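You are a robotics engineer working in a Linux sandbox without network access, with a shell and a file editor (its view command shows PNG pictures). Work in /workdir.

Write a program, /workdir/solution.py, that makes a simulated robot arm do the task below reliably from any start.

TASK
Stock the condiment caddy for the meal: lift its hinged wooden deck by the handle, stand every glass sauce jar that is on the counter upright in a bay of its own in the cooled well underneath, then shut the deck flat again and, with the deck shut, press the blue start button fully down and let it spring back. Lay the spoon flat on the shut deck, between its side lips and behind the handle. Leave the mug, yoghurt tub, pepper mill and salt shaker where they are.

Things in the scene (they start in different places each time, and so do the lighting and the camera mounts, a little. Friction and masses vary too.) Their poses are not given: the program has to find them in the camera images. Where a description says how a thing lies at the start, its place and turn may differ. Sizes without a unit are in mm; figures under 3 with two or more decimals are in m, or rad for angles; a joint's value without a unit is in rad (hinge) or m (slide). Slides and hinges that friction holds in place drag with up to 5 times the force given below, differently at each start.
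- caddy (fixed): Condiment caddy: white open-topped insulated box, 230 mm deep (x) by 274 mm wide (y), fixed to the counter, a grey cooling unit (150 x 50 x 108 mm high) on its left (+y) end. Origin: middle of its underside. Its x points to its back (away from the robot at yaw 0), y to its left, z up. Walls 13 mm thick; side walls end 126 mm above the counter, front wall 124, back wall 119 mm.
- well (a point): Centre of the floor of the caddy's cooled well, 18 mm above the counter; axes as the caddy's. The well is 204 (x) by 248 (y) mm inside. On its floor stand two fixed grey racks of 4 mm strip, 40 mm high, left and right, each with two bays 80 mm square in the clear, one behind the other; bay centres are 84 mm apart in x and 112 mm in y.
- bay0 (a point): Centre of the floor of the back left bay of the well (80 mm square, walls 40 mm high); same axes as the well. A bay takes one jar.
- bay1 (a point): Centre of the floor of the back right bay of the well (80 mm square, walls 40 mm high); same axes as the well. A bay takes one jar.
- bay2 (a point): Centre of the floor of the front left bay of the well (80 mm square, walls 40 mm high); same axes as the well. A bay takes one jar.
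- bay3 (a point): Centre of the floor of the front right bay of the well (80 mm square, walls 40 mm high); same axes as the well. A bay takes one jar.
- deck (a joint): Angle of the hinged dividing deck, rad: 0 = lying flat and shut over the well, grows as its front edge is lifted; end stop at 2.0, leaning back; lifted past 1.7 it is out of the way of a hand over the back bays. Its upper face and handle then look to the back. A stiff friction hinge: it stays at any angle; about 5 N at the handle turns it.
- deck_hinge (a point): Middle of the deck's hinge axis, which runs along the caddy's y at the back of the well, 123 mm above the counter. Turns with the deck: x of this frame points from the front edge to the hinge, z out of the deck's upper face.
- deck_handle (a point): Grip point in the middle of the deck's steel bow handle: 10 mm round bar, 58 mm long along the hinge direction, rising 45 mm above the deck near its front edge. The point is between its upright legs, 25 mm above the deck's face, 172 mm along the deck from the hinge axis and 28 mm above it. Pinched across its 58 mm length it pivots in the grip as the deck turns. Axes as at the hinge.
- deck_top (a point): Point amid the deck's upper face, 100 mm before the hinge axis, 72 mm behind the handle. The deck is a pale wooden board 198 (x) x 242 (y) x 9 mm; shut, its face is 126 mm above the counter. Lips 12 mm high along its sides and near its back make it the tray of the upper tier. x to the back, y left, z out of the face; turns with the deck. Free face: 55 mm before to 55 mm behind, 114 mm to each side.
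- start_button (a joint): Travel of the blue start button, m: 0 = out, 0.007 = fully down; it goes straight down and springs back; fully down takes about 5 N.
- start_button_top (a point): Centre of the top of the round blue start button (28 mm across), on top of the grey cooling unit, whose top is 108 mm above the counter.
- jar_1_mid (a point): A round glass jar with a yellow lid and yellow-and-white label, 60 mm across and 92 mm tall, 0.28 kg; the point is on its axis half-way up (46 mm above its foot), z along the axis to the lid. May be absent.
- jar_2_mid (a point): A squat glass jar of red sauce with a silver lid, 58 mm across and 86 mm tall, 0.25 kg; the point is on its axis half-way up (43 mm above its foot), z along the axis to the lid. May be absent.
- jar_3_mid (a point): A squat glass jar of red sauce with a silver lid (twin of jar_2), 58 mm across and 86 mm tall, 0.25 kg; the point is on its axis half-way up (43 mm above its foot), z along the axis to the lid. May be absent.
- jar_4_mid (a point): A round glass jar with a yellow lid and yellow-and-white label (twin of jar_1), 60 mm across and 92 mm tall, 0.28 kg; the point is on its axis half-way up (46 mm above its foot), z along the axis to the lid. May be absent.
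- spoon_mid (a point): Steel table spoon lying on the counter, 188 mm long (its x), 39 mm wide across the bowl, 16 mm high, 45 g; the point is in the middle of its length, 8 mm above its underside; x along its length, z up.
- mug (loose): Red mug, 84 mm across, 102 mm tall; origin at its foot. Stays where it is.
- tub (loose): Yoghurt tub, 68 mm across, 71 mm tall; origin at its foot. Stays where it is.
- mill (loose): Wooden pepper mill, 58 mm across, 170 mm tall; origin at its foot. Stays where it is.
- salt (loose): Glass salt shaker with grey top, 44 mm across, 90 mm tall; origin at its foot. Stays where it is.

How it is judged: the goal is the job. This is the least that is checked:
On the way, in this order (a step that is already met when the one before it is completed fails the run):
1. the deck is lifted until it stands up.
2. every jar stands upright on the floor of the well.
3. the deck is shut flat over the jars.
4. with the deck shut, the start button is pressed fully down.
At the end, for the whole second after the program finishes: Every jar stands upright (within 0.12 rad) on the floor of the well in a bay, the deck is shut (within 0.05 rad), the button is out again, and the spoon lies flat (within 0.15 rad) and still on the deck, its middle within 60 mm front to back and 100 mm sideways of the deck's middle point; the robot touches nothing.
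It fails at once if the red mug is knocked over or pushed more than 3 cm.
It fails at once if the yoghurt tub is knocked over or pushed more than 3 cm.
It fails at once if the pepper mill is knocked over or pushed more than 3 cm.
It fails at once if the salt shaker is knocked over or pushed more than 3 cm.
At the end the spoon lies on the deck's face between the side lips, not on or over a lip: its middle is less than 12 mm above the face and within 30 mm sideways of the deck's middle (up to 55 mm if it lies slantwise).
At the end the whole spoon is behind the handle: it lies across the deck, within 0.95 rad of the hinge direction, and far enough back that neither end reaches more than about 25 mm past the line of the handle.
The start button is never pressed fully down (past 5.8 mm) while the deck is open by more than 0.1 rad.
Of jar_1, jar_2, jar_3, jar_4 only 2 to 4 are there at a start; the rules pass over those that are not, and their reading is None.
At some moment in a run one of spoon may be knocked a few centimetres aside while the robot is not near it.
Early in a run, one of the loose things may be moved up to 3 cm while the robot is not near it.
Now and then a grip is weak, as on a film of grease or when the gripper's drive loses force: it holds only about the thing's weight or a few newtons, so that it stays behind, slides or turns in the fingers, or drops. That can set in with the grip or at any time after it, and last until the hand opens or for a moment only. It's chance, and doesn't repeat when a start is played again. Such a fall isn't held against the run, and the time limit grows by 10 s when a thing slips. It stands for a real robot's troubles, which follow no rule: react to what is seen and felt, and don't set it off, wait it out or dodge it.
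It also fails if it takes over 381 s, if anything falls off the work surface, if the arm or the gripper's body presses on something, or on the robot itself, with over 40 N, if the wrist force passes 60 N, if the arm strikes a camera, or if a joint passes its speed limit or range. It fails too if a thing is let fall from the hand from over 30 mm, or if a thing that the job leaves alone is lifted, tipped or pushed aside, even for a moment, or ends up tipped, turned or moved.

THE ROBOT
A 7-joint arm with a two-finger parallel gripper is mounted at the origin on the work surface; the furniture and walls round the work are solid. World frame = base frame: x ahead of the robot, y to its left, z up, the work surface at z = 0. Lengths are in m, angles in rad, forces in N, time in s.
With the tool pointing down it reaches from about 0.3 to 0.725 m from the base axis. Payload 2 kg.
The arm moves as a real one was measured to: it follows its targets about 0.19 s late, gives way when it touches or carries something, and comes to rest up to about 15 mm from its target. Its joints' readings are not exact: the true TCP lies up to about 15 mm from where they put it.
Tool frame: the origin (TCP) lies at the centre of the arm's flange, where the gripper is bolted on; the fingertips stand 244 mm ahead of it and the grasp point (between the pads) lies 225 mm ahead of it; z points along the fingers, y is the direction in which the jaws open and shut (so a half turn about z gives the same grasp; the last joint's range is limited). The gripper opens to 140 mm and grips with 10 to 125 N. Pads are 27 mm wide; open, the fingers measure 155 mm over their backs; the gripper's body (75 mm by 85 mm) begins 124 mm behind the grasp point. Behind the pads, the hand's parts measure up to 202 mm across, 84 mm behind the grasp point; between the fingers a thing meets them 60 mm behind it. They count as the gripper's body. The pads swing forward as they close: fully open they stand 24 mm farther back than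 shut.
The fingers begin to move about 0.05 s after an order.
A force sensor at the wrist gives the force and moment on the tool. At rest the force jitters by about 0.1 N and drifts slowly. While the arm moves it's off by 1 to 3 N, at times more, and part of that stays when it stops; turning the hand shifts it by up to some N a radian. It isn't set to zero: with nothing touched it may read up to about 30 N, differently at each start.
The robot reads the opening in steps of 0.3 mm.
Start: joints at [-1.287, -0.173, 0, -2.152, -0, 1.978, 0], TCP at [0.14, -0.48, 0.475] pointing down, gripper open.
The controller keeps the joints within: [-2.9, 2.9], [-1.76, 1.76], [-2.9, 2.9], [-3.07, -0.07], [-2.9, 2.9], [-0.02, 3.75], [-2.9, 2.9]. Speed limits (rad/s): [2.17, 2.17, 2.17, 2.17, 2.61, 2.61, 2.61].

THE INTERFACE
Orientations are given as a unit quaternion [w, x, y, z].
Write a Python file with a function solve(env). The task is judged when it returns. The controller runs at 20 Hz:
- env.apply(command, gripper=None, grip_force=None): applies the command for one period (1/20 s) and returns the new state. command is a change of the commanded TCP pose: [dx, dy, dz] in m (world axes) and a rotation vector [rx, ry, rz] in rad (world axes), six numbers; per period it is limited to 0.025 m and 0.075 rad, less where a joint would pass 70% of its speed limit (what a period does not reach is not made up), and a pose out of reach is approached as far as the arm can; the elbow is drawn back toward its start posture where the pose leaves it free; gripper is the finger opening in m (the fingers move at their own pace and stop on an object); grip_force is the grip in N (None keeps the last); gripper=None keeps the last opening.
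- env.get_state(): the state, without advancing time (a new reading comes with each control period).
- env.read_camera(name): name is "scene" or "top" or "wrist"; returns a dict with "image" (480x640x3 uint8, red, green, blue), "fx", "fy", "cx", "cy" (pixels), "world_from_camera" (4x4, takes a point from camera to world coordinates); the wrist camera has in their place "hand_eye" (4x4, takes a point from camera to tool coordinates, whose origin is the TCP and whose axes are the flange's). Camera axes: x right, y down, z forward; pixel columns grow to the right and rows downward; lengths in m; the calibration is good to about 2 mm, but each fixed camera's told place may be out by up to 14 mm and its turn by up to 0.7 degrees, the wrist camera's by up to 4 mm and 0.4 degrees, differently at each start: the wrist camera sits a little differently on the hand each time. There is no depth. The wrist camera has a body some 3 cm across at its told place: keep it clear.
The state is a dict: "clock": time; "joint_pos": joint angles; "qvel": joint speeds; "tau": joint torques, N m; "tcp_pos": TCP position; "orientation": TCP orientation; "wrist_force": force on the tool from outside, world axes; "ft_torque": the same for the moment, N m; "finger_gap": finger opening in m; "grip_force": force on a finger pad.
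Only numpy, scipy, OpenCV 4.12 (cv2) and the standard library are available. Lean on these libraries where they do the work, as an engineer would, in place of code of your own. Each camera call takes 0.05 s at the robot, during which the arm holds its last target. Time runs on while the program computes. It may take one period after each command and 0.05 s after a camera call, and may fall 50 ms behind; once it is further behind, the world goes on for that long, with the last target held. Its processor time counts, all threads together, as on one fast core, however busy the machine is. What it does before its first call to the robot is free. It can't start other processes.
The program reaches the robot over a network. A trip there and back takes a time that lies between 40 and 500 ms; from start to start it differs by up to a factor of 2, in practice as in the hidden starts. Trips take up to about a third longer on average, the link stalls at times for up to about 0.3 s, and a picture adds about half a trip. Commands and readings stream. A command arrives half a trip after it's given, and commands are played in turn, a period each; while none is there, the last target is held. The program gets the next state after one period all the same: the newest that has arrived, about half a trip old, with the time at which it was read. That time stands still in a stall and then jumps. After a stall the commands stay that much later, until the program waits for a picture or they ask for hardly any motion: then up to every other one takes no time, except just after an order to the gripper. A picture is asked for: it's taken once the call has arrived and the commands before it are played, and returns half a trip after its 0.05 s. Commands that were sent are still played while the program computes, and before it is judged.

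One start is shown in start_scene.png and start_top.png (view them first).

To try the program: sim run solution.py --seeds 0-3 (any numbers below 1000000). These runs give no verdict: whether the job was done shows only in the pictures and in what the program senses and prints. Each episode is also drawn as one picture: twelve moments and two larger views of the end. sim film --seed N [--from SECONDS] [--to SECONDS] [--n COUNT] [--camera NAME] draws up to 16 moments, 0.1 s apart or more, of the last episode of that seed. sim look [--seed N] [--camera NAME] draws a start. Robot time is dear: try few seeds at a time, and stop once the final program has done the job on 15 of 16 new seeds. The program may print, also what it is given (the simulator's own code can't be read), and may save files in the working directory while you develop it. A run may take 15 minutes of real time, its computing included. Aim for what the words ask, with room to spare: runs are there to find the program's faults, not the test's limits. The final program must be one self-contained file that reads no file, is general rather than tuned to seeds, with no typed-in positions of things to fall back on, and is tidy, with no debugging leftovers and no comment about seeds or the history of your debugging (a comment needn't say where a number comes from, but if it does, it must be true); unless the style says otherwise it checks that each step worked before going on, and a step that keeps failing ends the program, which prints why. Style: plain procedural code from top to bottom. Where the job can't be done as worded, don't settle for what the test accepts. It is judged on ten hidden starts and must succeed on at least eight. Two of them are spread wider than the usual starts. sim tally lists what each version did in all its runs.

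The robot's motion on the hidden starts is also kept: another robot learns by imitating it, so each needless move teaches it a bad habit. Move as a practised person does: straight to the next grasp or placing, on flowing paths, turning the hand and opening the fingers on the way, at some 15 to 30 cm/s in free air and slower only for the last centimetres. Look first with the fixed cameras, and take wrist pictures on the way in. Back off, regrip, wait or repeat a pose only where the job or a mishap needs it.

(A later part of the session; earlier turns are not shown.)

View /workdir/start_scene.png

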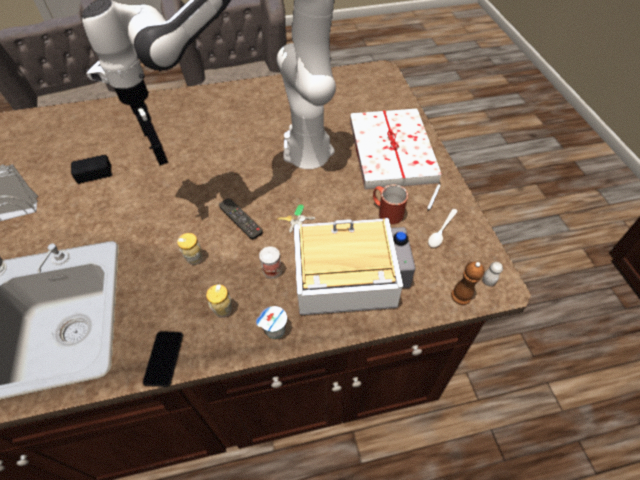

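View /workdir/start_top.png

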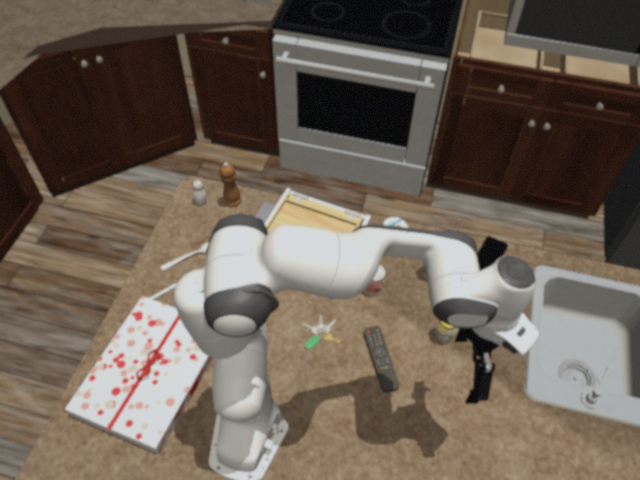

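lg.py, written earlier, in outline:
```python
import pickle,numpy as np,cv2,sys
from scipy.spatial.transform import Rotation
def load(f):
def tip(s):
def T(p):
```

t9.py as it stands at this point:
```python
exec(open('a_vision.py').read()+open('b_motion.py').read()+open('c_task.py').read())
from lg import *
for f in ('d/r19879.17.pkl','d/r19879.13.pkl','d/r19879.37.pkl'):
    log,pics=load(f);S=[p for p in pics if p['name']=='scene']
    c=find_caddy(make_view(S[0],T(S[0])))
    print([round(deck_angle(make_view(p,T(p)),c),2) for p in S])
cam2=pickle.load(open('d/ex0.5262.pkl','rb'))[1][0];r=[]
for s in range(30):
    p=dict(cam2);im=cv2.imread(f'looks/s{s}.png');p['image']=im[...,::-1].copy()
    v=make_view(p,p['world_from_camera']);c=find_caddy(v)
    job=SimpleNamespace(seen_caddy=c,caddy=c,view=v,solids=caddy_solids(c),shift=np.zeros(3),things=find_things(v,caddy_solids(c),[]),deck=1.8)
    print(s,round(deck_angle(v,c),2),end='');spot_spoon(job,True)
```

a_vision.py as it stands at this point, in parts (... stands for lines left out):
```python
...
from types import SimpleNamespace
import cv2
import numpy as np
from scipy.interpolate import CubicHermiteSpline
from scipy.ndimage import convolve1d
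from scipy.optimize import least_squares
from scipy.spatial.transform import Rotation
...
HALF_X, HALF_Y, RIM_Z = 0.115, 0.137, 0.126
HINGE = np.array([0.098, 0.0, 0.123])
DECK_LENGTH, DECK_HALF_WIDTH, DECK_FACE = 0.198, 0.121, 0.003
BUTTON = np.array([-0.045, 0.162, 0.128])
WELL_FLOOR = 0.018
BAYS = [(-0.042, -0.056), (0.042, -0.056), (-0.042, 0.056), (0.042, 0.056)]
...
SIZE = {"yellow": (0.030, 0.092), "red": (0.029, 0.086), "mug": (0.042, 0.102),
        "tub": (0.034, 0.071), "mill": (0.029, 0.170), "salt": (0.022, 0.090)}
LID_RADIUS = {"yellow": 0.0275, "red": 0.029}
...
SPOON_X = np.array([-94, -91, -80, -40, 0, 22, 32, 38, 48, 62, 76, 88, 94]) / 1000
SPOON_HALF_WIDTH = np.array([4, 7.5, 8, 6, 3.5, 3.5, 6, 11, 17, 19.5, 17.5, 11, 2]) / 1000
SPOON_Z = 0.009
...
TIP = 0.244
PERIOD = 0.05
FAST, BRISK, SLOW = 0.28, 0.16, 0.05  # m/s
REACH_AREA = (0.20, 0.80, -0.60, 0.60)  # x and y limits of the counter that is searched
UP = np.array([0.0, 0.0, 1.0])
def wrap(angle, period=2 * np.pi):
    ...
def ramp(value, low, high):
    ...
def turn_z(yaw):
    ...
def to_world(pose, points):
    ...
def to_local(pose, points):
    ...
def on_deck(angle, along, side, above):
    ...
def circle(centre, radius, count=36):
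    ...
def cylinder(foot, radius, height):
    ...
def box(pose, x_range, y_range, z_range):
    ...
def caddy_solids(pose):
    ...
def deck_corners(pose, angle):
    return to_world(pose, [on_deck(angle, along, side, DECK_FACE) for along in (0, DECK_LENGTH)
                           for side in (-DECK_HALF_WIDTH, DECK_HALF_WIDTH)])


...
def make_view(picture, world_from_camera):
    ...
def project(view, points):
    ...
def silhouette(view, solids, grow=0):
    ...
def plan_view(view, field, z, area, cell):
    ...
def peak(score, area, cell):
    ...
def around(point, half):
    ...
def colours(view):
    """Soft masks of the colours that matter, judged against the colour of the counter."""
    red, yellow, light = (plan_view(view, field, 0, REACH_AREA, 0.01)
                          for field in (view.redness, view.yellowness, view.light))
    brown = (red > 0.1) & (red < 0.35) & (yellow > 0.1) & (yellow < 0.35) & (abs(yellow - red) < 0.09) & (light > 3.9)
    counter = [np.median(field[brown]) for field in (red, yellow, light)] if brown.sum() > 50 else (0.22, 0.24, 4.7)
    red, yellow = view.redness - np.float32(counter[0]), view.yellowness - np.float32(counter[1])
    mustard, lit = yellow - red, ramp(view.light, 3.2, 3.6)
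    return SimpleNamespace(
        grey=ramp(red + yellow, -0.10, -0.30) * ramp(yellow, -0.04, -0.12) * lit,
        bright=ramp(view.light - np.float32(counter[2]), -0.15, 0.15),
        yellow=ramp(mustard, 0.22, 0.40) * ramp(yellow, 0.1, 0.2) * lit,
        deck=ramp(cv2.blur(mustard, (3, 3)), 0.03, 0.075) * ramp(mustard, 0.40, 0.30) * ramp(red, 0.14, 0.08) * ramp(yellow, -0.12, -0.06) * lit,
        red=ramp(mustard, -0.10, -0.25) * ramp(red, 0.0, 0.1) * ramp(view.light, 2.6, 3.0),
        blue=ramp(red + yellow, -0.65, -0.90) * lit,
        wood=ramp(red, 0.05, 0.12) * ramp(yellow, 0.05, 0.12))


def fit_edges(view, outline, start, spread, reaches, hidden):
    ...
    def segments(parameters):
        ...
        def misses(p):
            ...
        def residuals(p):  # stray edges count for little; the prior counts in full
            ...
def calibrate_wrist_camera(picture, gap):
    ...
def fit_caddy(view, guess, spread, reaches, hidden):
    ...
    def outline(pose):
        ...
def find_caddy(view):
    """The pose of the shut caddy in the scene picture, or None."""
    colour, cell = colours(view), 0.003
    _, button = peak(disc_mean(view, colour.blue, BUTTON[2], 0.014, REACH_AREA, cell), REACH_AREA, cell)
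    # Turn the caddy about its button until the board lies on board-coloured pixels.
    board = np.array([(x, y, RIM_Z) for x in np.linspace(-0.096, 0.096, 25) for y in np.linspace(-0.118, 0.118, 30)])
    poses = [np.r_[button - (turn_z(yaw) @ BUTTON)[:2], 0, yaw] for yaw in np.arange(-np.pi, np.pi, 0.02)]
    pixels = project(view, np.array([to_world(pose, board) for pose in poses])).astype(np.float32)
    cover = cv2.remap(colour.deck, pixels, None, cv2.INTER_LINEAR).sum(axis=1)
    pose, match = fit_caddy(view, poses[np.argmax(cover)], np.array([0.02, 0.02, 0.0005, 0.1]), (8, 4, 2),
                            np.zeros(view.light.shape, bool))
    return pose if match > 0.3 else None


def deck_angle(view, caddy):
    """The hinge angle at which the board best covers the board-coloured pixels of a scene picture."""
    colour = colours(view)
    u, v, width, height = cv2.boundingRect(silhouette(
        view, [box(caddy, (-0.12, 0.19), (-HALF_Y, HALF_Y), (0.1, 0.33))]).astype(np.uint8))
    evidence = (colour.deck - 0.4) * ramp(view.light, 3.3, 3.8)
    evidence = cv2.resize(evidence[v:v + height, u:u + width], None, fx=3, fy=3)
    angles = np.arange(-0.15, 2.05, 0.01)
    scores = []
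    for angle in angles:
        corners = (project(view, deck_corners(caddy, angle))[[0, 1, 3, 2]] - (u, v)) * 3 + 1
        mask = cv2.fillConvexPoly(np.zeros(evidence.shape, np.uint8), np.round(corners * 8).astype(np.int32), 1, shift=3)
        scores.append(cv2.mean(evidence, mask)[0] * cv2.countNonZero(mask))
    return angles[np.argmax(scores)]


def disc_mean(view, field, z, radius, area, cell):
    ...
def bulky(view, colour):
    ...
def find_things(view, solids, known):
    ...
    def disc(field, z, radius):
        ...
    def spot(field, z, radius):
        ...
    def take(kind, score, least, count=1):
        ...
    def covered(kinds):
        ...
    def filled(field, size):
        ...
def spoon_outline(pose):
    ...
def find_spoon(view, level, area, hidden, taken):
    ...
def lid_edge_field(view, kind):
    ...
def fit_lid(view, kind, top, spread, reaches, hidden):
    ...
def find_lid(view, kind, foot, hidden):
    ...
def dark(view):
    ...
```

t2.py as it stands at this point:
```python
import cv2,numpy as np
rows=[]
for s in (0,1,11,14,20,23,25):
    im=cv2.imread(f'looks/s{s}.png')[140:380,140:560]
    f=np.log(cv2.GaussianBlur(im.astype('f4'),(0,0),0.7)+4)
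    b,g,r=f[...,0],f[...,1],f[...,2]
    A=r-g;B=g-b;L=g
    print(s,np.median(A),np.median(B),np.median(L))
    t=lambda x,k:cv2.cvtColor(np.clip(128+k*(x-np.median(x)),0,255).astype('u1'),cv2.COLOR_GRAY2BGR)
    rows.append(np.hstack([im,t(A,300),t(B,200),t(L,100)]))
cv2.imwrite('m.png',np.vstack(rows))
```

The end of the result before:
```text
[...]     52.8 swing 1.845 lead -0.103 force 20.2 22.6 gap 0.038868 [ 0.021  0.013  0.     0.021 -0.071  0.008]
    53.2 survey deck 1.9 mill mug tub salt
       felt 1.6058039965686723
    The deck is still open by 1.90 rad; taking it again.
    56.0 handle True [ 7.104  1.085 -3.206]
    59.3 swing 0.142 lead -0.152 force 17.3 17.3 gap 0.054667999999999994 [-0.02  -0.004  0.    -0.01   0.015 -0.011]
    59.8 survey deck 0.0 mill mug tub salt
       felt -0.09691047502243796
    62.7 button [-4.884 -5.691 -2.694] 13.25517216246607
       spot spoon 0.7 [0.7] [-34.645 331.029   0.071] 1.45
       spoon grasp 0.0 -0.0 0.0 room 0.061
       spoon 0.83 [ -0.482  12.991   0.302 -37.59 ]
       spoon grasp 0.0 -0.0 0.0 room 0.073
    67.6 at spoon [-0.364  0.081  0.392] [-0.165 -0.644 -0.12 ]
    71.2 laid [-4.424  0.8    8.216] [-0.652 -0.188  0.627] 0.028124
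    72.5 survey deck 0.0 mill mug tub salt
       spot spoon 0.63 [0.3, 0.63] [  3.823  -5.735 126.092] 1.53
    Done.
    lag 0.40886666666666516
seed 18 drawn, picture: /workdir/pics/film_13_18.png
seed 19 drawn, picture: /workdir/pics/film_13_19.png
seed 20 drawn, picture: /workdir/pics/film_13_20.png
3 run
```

```bash
cd /workdir; cat > t9.py <<'E'
exec(open('a_vision.py').read())
from lg import *
ims=[]
for f,ks in (('d/r20388.79.pkl',(0,1,3)),('d/r20388.87.pkl',(0,1,5,6)),('d/r20317.71.pkl',(1,))):
    log,pics=load(f);S=[p for p in pics if p['name']=='scene']
    v=make_view(S[0],T(S[0]));c=find_caddy(v);print(c*1e3,[round(float(deck_angle(make_view(p,T(p)),c)),2) for p in S])
    for k in ks:
        p=S[k];v=make_view(p,T(p));a=deck_angle(v,c);col=colours(v)
        im=cv2.resize(p['image'][180:330,260:440,::-1],None,fx=3,fy=3,interpolation=cv2.INTER_CUBIC)
        pr=lambda X:((project(v,X)-(260,180))*3+1).round().astype('i4')
        cv2.polylines(im,[pr(deck_corners(c,a)[[0,1,3,2]])],True,(0,255,0));cv2.polylines(im,[cv2.convexHull(pr(caddy_solids(c)[0]))],True,(0,0,255))
        ims+=[im,cv2.resize(np.dstack([(col.deck*255).astype('u1')]*3)[180:330,260:440],None,fx=3,fy=3)]
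sheet(ims,4)
E
python3 t9.py; python3 lg.py d/r20388.87.pkl 46 49.8 2;python3 lg.py d/r20388.87.pkl 7.6 9 3; python3 lg.py d/r20388.83.pkl 32.2 34 1
```

View /workdir/m.png

```text
[ 510.8   15.2    0.2 -141.2] [0.05, 2.04, 1.77, 1.76, 2.01, 2.02, 1.99, 2.0, 2.04]
[526.3 -11.4  -0.   -6.8] [0.18, 1.76, 1.75, 1.76, 1.76, 1.75, 1.86, 1.96, -0.03, -0.03]
[539.6   1.1   0.2 -68. ] [0.19, 1.78, 1.77, 1.77, -0.05, -0.04]
  46.07 ref [489.  -75.6 129.2] at [491.  -75.1  66.1] tilt [ 3.4 -0. ] trim [ 1.7 -2.2  0. ] F [-1.6 -2.5 -0.2] 78.1 0.0 
  46.17 ref [490.9 -75.  151.4] at [490.4 -75.2  70.6] tilt [-3.6  0.3] trim [ 1.7 -2.2  0. ] F [-1.8 -2.3 -1. ] 78.1 0.0 
  46.26 ref [496.6 -73.2 173.8] at [490.6 -75.8  81.6] tilt [-10.5  -0.5] trim [ 1.7 -2.2  0. ] F [-2.2 -2.4 -0.8] 78.1 0.0 
  46.36 ref [507.1 -70.  196.7] at [491.8 -76.9 100.9] tilt [-14.2  -3.3] trim [ 1.7 -2.2  0. ] F [-3.6 -2.2 -1.3] 78.1 0.0 
  46.47 ref [520.9 -65.7 219.8] at [493.7 -77.9 126.9] tilt [-13.6  -7.5] trim [ 1.7 -2.2  0. ] F [-1.9 -0.7  1. ] 78.1 0.0 
  46.57 ref [535.7 -61.1 243.1] at [496.4 -77.7 152.4] tilt [-10.5 -11.3] trim [ 1.7 -2.2  0. ] F [-1.1 -2.4  0.7] 78.1 0.0 
  46.67 ref [550.6 -56.6 266.1] at [501.9 -75.8 177.7] tilt [ -6.2 -14. ] trim [ 1.7 -2.2  0. ] F [-2.1 -2.9  0. ] 78.1 0.0 
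  46.77 ref [565.1 -52.1 288.7] at [510.8 -72.2 202.6] tilt [ -1.5 -15. ] trim [ 1.7 -2.2  0. ] F [-1.3 -2.5 -0.6] 78.1 0.0 
  46.87 ref [578.8 -47.8 310.1] at [521.3 -67.4 227.7] tilt [  4.1 -15.1] trim [ 1.7 -2.2  0. ] F [-1.6 -3.9  0.8] 78.1 0.0 
  46.97 ref [592.1 -43.9 329.2] at [532.9 -62.1 251.8] tilt [  8.3 -13.7] trim [ 1.7 -2.2  0. ] F [-3.6 -1.8  2. ] 78.1 0.0 
  47.06 ref [606.2 -40.  343.6] at [544.4 -57.1 272.9] tilt [ 10.3 -11.1] trim [ 1.7 -2.2  0. ] F [-3.  -1.5  2. ] 78.1 0.0 
  47.11 ref [614.  -38.  348.5] at [551.  -54.4 284.1] tilt [10.9 -9.2] trim [ 1.7 -2.2  0. ] F [-2.6 -3.6  1.4] 78.1 0.0 0.088
  47.17 ref [622.3 -36.1 351.8] at [558.7 -51.3 296.6] tilt [11.2 -6.7] trim [ 1.7 -2.2  0. ] F [-1.7 -3.   1.1] 78.1 0.0 
  47.27 ref [640.6 -32.1 354.4] at [571.9 -46.3 316.9] tilt [11.2 -3.2] trim [ 1.7 -2.2  0. ] F [-1.7 -3.7  0.6] 78.1 0.0 
  47.36 ref [660.2 -28.  353.8] at [584.2 -42.6 333.2] tilt [11.7 -2. ] trim [ 1.7 -2.2  0. ] F [-1.8 -2.8  0.5] 86.6 0.0 
  47.46 ref [678.  -24.3 350.2] at [598.9 -38.8 347. ] tilt [14.3 -1.9] trim [ 1.7 -2.2  0. ] F [-2.3 -2.3  0.7] 87.8 0.0 
  47.57 ref [690.2 -21.8 341.9] at [616.9 -34.8 355.6] tilt [17.9 -2.2] trim [ 1.7 -2.2  0. ] F [-1.9 -3.2  2.1] 87.8 0.0 
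  47.67 ref [695.3 -20.7 329.5] at [635.5 -30.8 358. ] tilt [20.4 -2.3] trim [ 1.7 -2.2  0. ] F [-3.7  0.4  2.7] 87.8 0.0 
  47.77 ref [695.6 -20.5 316.1] at [656.7 -26.6 354.6] tilt [33.1 -1.2] trim [ 1.7 -2.2  0. ] F [ 0.4 -2.7  1.7] 87.8 0.0 
  47.87 ref [694.4 -20.5 304.1] at [671.8 -22.8 345.8] tilt [39.5  0.3] trim [ 1.7 -2.2  0. ] F [-2.1 -1.5  0.3] 87.8 0.0 
  47.97 ref [692.9 -20.5 293.9] at [682.4 -20.2 334.6] tilt [42.4  1.3] trim [ 1.7 -2.2  0. ] F [-1.6 -2.7  0.3] 87.8 0.0 
  48.07 ref [691.5 -20.5 285. ] at [686.4 -19.1 322.1] tilt [31.9  2. ] trim [ 2.7 -2.3  0. ] F [-1.5 -2.1  0.1] 87.8 0.0 
  48.17 ref [690.7 -20.5 277.5] at [687.6 -19.5 310.3] tilt [17.2  1.2] trim [ 4.6 -2.6  0. ] F [ 3.3  0.3 18.3] 88.2 14.0 
  48.26 ref [690.4 -20.5 272.3] at [692.8 -19.2 309.5] tilt [25.9 -0.2] trim [ 5.1 -2.8  0. ] F [-0.8 -1.9  9.6] 88.2 5.0 
  48.37 ref [690.4 -20.5 269.5] at [695.7 -19.3 308.6] tilt [32.7 -2. ] trim [ 4. -3.  0.] F [-0.8 -1.2 11.7] 88.2 5.3 
  48.46 ref [690.4 -20.5 268.3] at [700.2 -19.3 307.2] tilt [44.2 -3.5] trim [ 1.9 -3.2  0. ] F [ 0.1 -0.7 13.9] 88.2 6.6 
  48.57 ref [690.4 -20.5 268.3] at [705.4 -19.3 305.4] tilt [57.4 -5.3] trim [-0.8 -3.3  0. ] F [ 1.7 -0.  15.9] 88.2 7.6 
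  48.66 ref [690.4 -20.5 268.3] at [707.6 -19.3 304.6] tilt [62.3 -6.6] trim [-3.9 -3.5  0. ] F [ 2.4 -0.8 16. ] 88.2 8.2 
  48.76 ref [690.4 -20.5 268.3] at [708.1 -19.3 304.3] tilt [63.1 -7.9] trim [-6.8 -3.7  0. ] F [ 2.2 -0.3 16.3] 88.2 8.4 
  48.87 ref [690.4 -20.5 268.3] at [708.1 -19.4 304.3] tilt [63. -9.] trim [-9.4 -3.9  0. ] F [ 2.1  0.1 17.2] 88.2 8.7 
  48.96 ref [690.4 -20.5 268.3] at [708.1 -19.4 304.3] tilt [62.9 -9.8] trim [-12.1  -4.    0. ] F [ 2.   0.1 17.1] 88.2 8.8 
  49.06 ref [690.4 -20.5 268.3] at [708.1 -19.5 304.2] tilt [ 62.9 -10.6] trim [-14.8  -4.2   0. ] F [ 2.6  0.5 17.3] 88.2 9.0 
  49.16 ref [690.4 -20.5 268.3] at [707.9 -19.6 304.2] tilt [ 62.4 -11.2] trim [-17.6  -4.3   0. ] F [ 3.9  0.8 17. ] 88.2 9.1 
  49.26 ref [690.4 -20.5 268.3] at [707.8 -19.6 304.2] tilt [ 61.  -11.7] trim [-20.3  -4.4   0. ] F [ 5.   1.  17.1] 88.2 9.3 
  49.35 ref [690.4 -20.5 268.3] at [707.7 -19.6 304.1] tilt [ 58.7 -11.3] trim [-23.   -4.6   0. ] F [ 5.9  1.2 17.5] 88.2 9.4 
  49.42 ref [690.4 -20.5 268.3] at [707.7 -19.6 304.1] tilt [ 56.7 -10.7] trim [-24.3  -4.6   0. ] F [ 6.7  1.5 17.2] 88.2 9.5 0.088
  7.74 ref [712.6 -22.  260.1] at [681.4 -14.  268.5] tilt [12.6  7.5] trim [ 1.3 -1.1  0. ] F [-4.4 -0.2  3.1] 54.7 64.5 
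  7.89 ref [714.5 -22.  259. ] at [693.6 -13.9 264.6] tilt [13.6  7.6] trim [ 1.3 -1.1  0. ] F [-4.8  0.4  3.3] 54.7 64.5 
  8.04 ref [715.3 -22.  258.5] at [700.3 -13.9 262. ] tilt [11.3  6.9] trim [ 1.3 -1.1  0. ] F [-4.8  0.4  3.3] 54.7 64.5 
  8.19 ref [708.8 -22.  261.6] at [703.6 -13.9 260.6] tilt [7.6 5.4] trim [ 1.3 -1.1  0. ] F [-4.7 -0.4  2.8] 54.7 64.6 
  8.29 ref [707.7 -22.  262.2] at [705.2 -14.  259.9] tilt [6.7 4.2] trim [ 1.3 -1.1  0. ] F [-5.  -1.   2.9] 54.7 64.6 0.088
P 8.83 ref [707.8 -22.  262.7] at [706.1 -21.3 260. ] tilt [ 4.7 -2.4] trim [ 1.3 -1.1  0. ] F [-1.9 -1.9  0.3] 87.8 0.0 
  8.99 ref [709.1 -22.  269.1] at [706.1 -21.2 260. ] tilt [ 4.8 -2.4] trim [ 2.  -1.4  0. ] F [-2.  -2.2  0.3] 87.8 0.0 
  32.23 ref [487.4  -1.4 219.4] at [594.9  -9.9 277.4] tilt [ 31.5 -19.1] trim [ 4.8 -2.5  0. ] F [ 8.2 -0.   5.2] 54.4 68.2 
  32.28 ref [481.6  -0.6 212.9] at [586.1  -8.7 275.3] tilt [ 30.1 -20.1] trim [ 4.8 -2.5  0. ] F [6.2 0.6 5.5] 54.4 68.6 
  32.33 ref [476.7   0.1 205.4] at [578.5  -7.7 273.1] tilt [ 28.6 -20.5] trim [ 4.8 -2.5  0. ] F [8.4 2.2 8.6] 54.4 69.1 
  32.37 ref [471.9   0.8 197.9] at [573.5  -7.  271.4] tilt [ 27.6 -20.5] trim [ 4.8 -2.5  0. ] F [7.3 1.3 9.3] 54.4 69.2 
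  32.43 ref [466.8   1.5 191. ] at [563.3  -5.6 267.5] tilt [ 25.1 -20. ] trim [ 4.8 -2.5  0. ] F [5.2 1.3 9.6] 54.4 70.0 
  32.48 ref [463.4   2.  182.3] at [555.7  -4.6 264.1] tilt [ 23.1 -19.3] trim [ 4.8 -2.5  0. ] F [ 5.8  1.  10.4] 54.4 70.5 
  32.53 ref [459.8   2.5 174.2] at [548.   -3.5 260.3] tilt [ 20.5 -18.4] trim [ 4.8 -2.5  0. ] F [ 4.3  2.8 11.2] 54.4 70.8 
  32.58 ref [456.6   2.9 165.8] at [540.3  -2.5 255.9] tilt [ 17.1 -17.2] trim [ 4.8 -2.5  0. ] F [ 4.3  1.9 10.2] 54.4 71.5 
  32.63 ref [453.9   3.3 157.2] at [532.4  -1.4 251. ] tilt [ 12.8 -15.8] trim [ 4.8 -2.5  0. ] F [ 3.   2.3 13.2] 54.4 72.2 
  32.68 ref [451.7   3.6 148.4] at [524.6  -0.3 245.7] tilt [  8.2 -14.4] trim [ 4.8 -2.5  0. ] F [ 0.4  1.1 14.5] 54.4 72.9 
  32.72 ref [450.    3.9 139.6] at [519.4   0.4 241.8] tilt [  4.6 -13.4] trim [ 4.8 -2.5  0. ] F [ 1.7  1.2 14.1] 54.4 73.3 
  32.78 ref [448.    4.1 131.5] at [508.9   1.9 233. ] tilt [ -4.1 -11.2] trim [ 4.8 -2.5  0. ] F [-0.7  3.5 15.6] 54.4 75.4 
  32.83 ref [449.2   4.  124.1] at [501.4   2.9 225.7] tilt [-10.3  -9.6] trim [ 4.8 -2.5  0. ] F [-1.7  3.  15.8] 54.4 77.0 
  32.88 ref [449.5   3.9 118.7] at [495.5   3.8 219.2] tilt [-15.7  -8.2] trim [ 4.8 -2.5  0. ] F [-3.7  1.7 15.3] 54.4 77.1 
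  32.92 ref [449.5   3.9 114.3] at [488.4   4.8 210.6] tilt [-22.9  -6.4] trim [ 4.8 -2.5  0. ] F [-4.5  2.  13.6] 54.4 76.8 
  32.98 ref [450.2   3.8 110.7] at [480.5   5.9 199.5] tilt [-32.1  -4. ] trim [ 4.8 -2.5  0. ] F [-3.3  3.1 13. ] 54.4 77.2 
  33.03 ref [451.6   3.6 108.2] at [474.2   6.9 189.4] tilt [-39.8  -2. ] trim [ 4.8 -2.5  0. ] F [-5.6  1.4 14.2] 54.4 77.8 
  33.08 ref [452.3   3.5 106. ] at [469.4   7.6 180.6] tilt [-45.5  -0.4] trim [ 4.8 -2.5  0. ] F [-4.1  3.1 11. ] 54.4 78.4 
  33.13 ref [452.5   3.5 103.9] at [463.8   8.5 168.4] tilt [-50.    1.4] trim [ 4.8 -2.5  0. ] F [-4.6  5.3 10.3] 54.4 79.0 
  33.18 ref [453.4   3.4 101.7] at [460.1   9.1 158.6] tilt [-51.6   2.6] trim [ 4.8 -2.5  0. ] F [-5.6  4.9  8.6] 54.4 79.6 
  33.23 ref [453.8   3.3  99.7] at [457.3   9.6 149.6] tilt [-52.4   3.5] trim [ 4.8 -2.5  0. ] F [-6.   5.   9.8] 54.4 80.0 
  33.27 ref [454.4   3.2  97.6] at [455.5  10.  143. ] tilt [-52.7   4.2] trim [ 4.8 -2.5  0. ] F [-4.   3.9  9.6] 54.4 80.3 
  33.33 ref [454.7   3.2  95.6] at [453.7  10.3 135.1] tilt [-52.9   5. ] trim [ 4.8 -2.5  0. ] F [-5.6  4.1  8.2] 54.4 80.6 
  33.38 ref [454.4   3.2  93.6] at [452.9  10.5 129.9] tilt [-52.7   5.6] trim [ 4.8 -2.5  0. ] F [-15.9   5.1  63.4] 54.4 86.7 
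  33.43 ref [454.1   4.7 100.9] at [452.8  10.5 130.2] tilt [-51.4   5.6] trim [ 4.8 -2.5  0. ] F [-8.8  5.  19. ] 54.4 81.7 
  33.48 ref [453.6   7.2 113.6] at [452.9  10.5 130.2] tilt [-50.6   5.6] trim [ 4.8 -2.5  0. ] F [-8.9  4.8 19.5] 54.4 81.8 
  33.53 ref [453.1   9.4 124.4] at [452.9  10.6 130.2] tilt [-49.5   5.7] trim [ 4.8 -2.5  0. ] F [-9.7  4.7 21.4] 54.4 82.0 
  33.58 ref [452.9  10.5 129.9] at [453.   10.6 130.2] tilt [-48.    5.7] trim [ 4.8 -2.5  0. ] F [-10.2   5.   22.9] 54.4 82.1 
  33.63 ref [452.9  10.5 129.9] at [453.   10.6 130.1] tilt [-45.8   5.6] trim [ 4.8 -2.5  0. ] F [-10.9   4.6  24.7] 54.4 82.3 0.088
```

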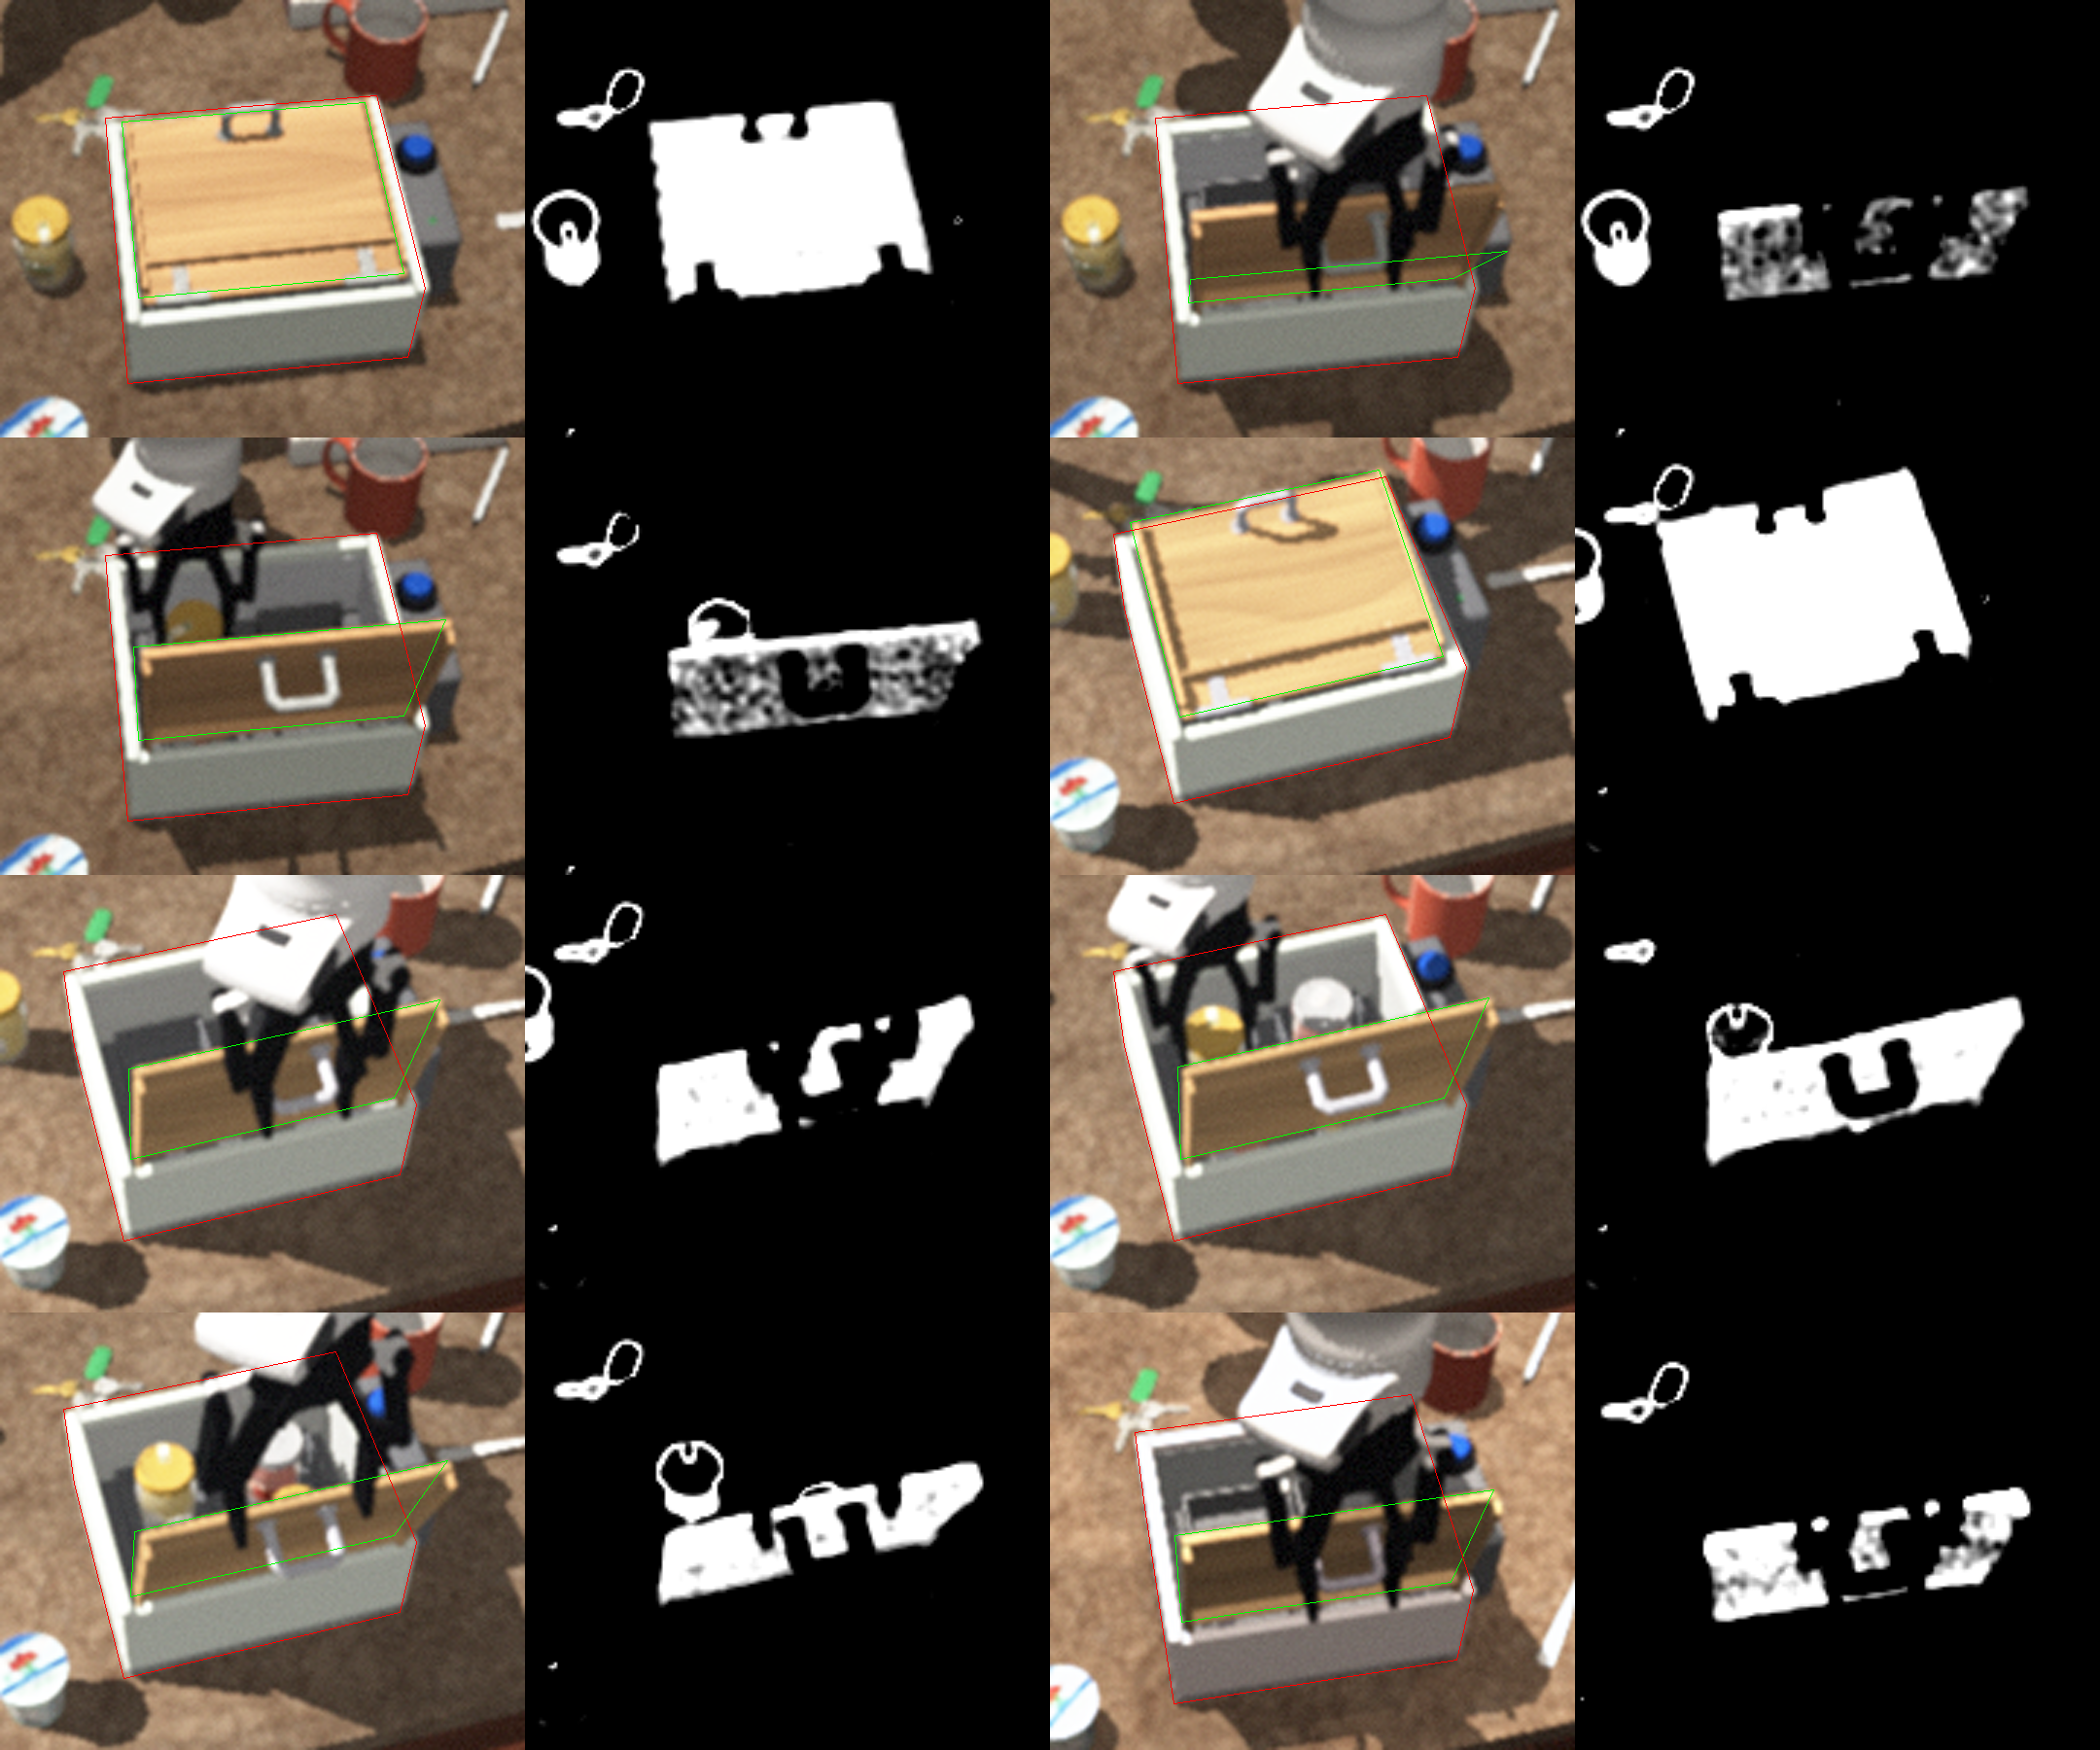

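```bash
cd /workdir; python3 - <<'E'
s=open('a_vision.py').read()
s=s.replace('''    return to_world(pose, [on_deck(angle, along, side, DECK_FACE) for along in (0, DECK_LENGTH)
                           for side in (-DECK_HALF_WIDTH, DECK_HALF_WIDTH)])''','''    return to_world(pose, [on_deck(angle, along, side, above) for along in (0, DECK_LENGTH)
                           for side in (-DECK_HALF_WIDTH, DECK_HALF_WIDTH) for above in (DECK_FACE - 0.009, DECK_FACE)])''')
s=s.replace("deck=ramp(cv2.blur(mustard, (3, 3)), 0.03, 0.075)","deck=ramp(cv2.blur(mustard, (3, 3)), 0.02, 0.06)")
s=s.replace("(colour.deck - 0.4) *","(colour.deck - 0.3) *")
s=s.replace('''        corners = (project(view, deck_corners(caddy, angle))[[0, 1, 3, 2]] - (u, v)) * 3 + 1
        mask = cv2.fillConvexPoly(np.zeros(evidence.shape, np.uint8), np.round(corners * 8).astype(np.int32), 1, shift=3)
''','''        corners = np.round(((project(view, deck_corners(caddy, angle)) - (u, v)) * 3 + 1) * 8).astype(np.int32)
        mask = cv2.fillConvexPoly(np.zeros(evidence.shape, np.uint8), cv2.convexHull(corners), 1, shift=3)
''')
s=s.replace('''    pose, match = fit_caddy(view, poses[np.argmax(cover)], np.array([0.02, 0.02, 0.0005, 0.1]), (8, 4, 2),
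                            np.zeros(view.light.shape, bool))
    return pose if match > 0.3 else None''','''    pose, hidden = poses[np.argmax(cover)], np.zeros(view.light.shape, bool)
    for reaches in ((8, 4, 2), (3, 2)):
        pose, match = fit_caddy(view, pose, np.array([0.02, 0.02, 0.0005, 0.1]), reaches, hidden)
        hidden = silhouette(view, [deck_corners(pose, deck_angle(view, pose))], 1)  # it may be ajar
    # Blur moves the bright far rim and the dark near foot about a pixel away from the camera.
    towards = (view.eye - pose[:3])[:2]
    return pose + np.r_[0.004 * towards / np.linalg.norm(towards), 0, 0] if match > 0.3 else None''')
s=s.replace('"""The pose of the shut caddy in','"""The pose of the caddy in')
open('a_vision.py','w').write(s)
E
cat > t12.py <<'E'
exec(open('a_vision.py').read())
from lg import *
import glob
exec(open('t10.py').read().split('D=[')[0].split('from lg import *')[1])
for f in sorted(glob.glob('d/r*.pkl')):
    log,pics=load(f);S=[p for p in pics if p['name']=='scene']
    c=find_caddy(make_view(S[0],T(S[0])))
    print(f,c*1e3,[round(float(deck_angle(make_view(p,T(p)),c)),2) for p in S])
    p=pics[2];i=[k for k,l in enumerate(log) if l[2]['grip_force']>30][0]
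    P=np.array([tip(l[2])[0] for l in log[i+4:i+36]]);r=[]
    for b in (0,.05,.1,.13):
        v=make_view(p,Th(p,log,b));q=fit_caddy(v,c,np.array([.02,.02,.01,.05]),(36,10,3),dark(v))[0];L=to_local(q,P);r.append((L[0,1]*1e3,L[-1,1]*1e3))
    print('   pinch y',np.array(r).ravel(),'ds',(tip(p['s'])[0]-tip(p['s0'])[0])*1e3, 'he',(p['he']-p['hand_eye'])[:3,3]*1e3)
cam2=pickle.load(open('d/ex0.5262.pkl','rb'))[1][0];r=[]
for s in range(80):
    p=dict(cam2,image=cv2.imread(f'looks/s{s}.png')[...,::-1].copy());v=make_view(p,p['world_from_camera']);c=find_caddy(v);r.append(round(float(deck_angle(v,c)),2))
print(r)
E
python3 t12.py
```

```text
d/r19300.32.pkl [ 523.2   -4.7    0.2 -135. ] [0.01, 1.77, 1.77, 1.76, -0.01, -0.01, -0.01]
   pinch y [3.9 2.8 3.6 2.4 3.  1.7 2.8 1.4] ds [14.5  8.7 -4.8] he [-2.2  0.  -0.5]
d/r19879.13.pkl [ 523.2   -4.7    0.2 -135. ] [0.01, 1.77, 1.77, 1.77, 1.77, 1.76, 0.0, -0.01]
   pinch y [ 1.3 -0.1  1.5  0.2  2.2  0.9  3.2  2. ] ds [14.3 22.1 -3.4] he [-2.2  0.  -0.5]
d/r19879.17.pkl [543.8  16.5  -0.6 134.3] [0.02, 1.75, 1.73, 1.73, 0.39, -0.01, -0.01]
   pinch y [ 2.6 -0.9  2.9 -0.5  4.4  1.4  5.9  3.3] ds [24.2 36.2 -4. ] he [-1.  -3.4  0.9]
d/r19879.37.pkl [526.1 -22.8  -0.6  22.3] [0.0, 1.79, 1.78, 1.78, 0.0]
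   pinch y [ 2.2 -0.7  2.6 -0.2  3.8  1.1  5.   2.3] ds [26.4 39.8 -4.1] he [ 0.8 -0.8  2. ]
d/r20317.71.pkl [544.1  -0.1   0.1 -69.5] [0.24, 1.8, 1.79, 1.79, -0.01, 0.0]
   pinch y [-2.2 -5.6 -1.  -4.2  2.3  0.   5.6  3.9] ds [23.3 36.6 -3.4] he [ 3.9  0.2 -1.1]
d/r20388.79.pkl [ 515.2   15.2    0.3 -137. ] [0.11, 1.8, 1.79, 1.79, 1.8, 1.8, 1.8, 1.8, 1.8]
   pinch y [-5.7 -9.2 -4.3 -7.5 -0.5 -3.1  3.   1.1] ds [47.2 84.7 -3.5] he [-0.1 -2.9  0.2]
d/r20388.83.pkl [ 541.7   11.    -0.2 -141.6] [0.13, 1.79, 1.77, 1.77, -0.01, -0.01]
   pinch y [-2.1 -5.5 -0.8 -3.8  3.1  0.7  6.6  5. ] ds [49.5 80.4 -4.2] he [-1.5 -0.2  2.9]
d/r20388.87.pkl [530.  -12.6  -0.1  -6.2] [0.26, 1.78, 1.78, 1.78, 1.78, 1.78, 1.89, 1.98, 0.0, 0.0]
   pinch y [-0.2 -3.6  0.9 -2.2  4.1  1.8  6.6  4.9] ds [37.7 59.3 -4.1] he [ 0.7 -0.7  1.9]
[0.14, 0.03, 0.01, -0.01, 0.08, 0.23, -0.01, 0.17, 0.18, 0.19, 0.11, 0.18, 0.02, 0.23, 0.02, 0.05, 0.1, 0.11, 0.09, 0.04, 0.28, 0.06, 0.18, 0.19, 0.15, 0.08, 0.17, 0.22, 0.2, -0.01, 0.02, 0.19, 0.01, 0.03, 0.13, 0.05, 0.01, 0.14, 0.03, -0.02, 0.02, 0.03, 0.16, 0.1, 0.14, 0.02, 0.0, 0.1, 0.02, 0.0, 0.23, 0.13, 0.13, 0.15, 0.01, 0.02, 0.19, 0.19, 0.07, 0.27, 0.1, 0.0, -0.01, 0.07, 0.2, 0.18, 0.01, 0.01, -0.03, 0.09, 0.15, 0.13, 0.09, 0.15, 0.19, 0.01, 0.18, -0.02, 0.03, 0.04]
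```

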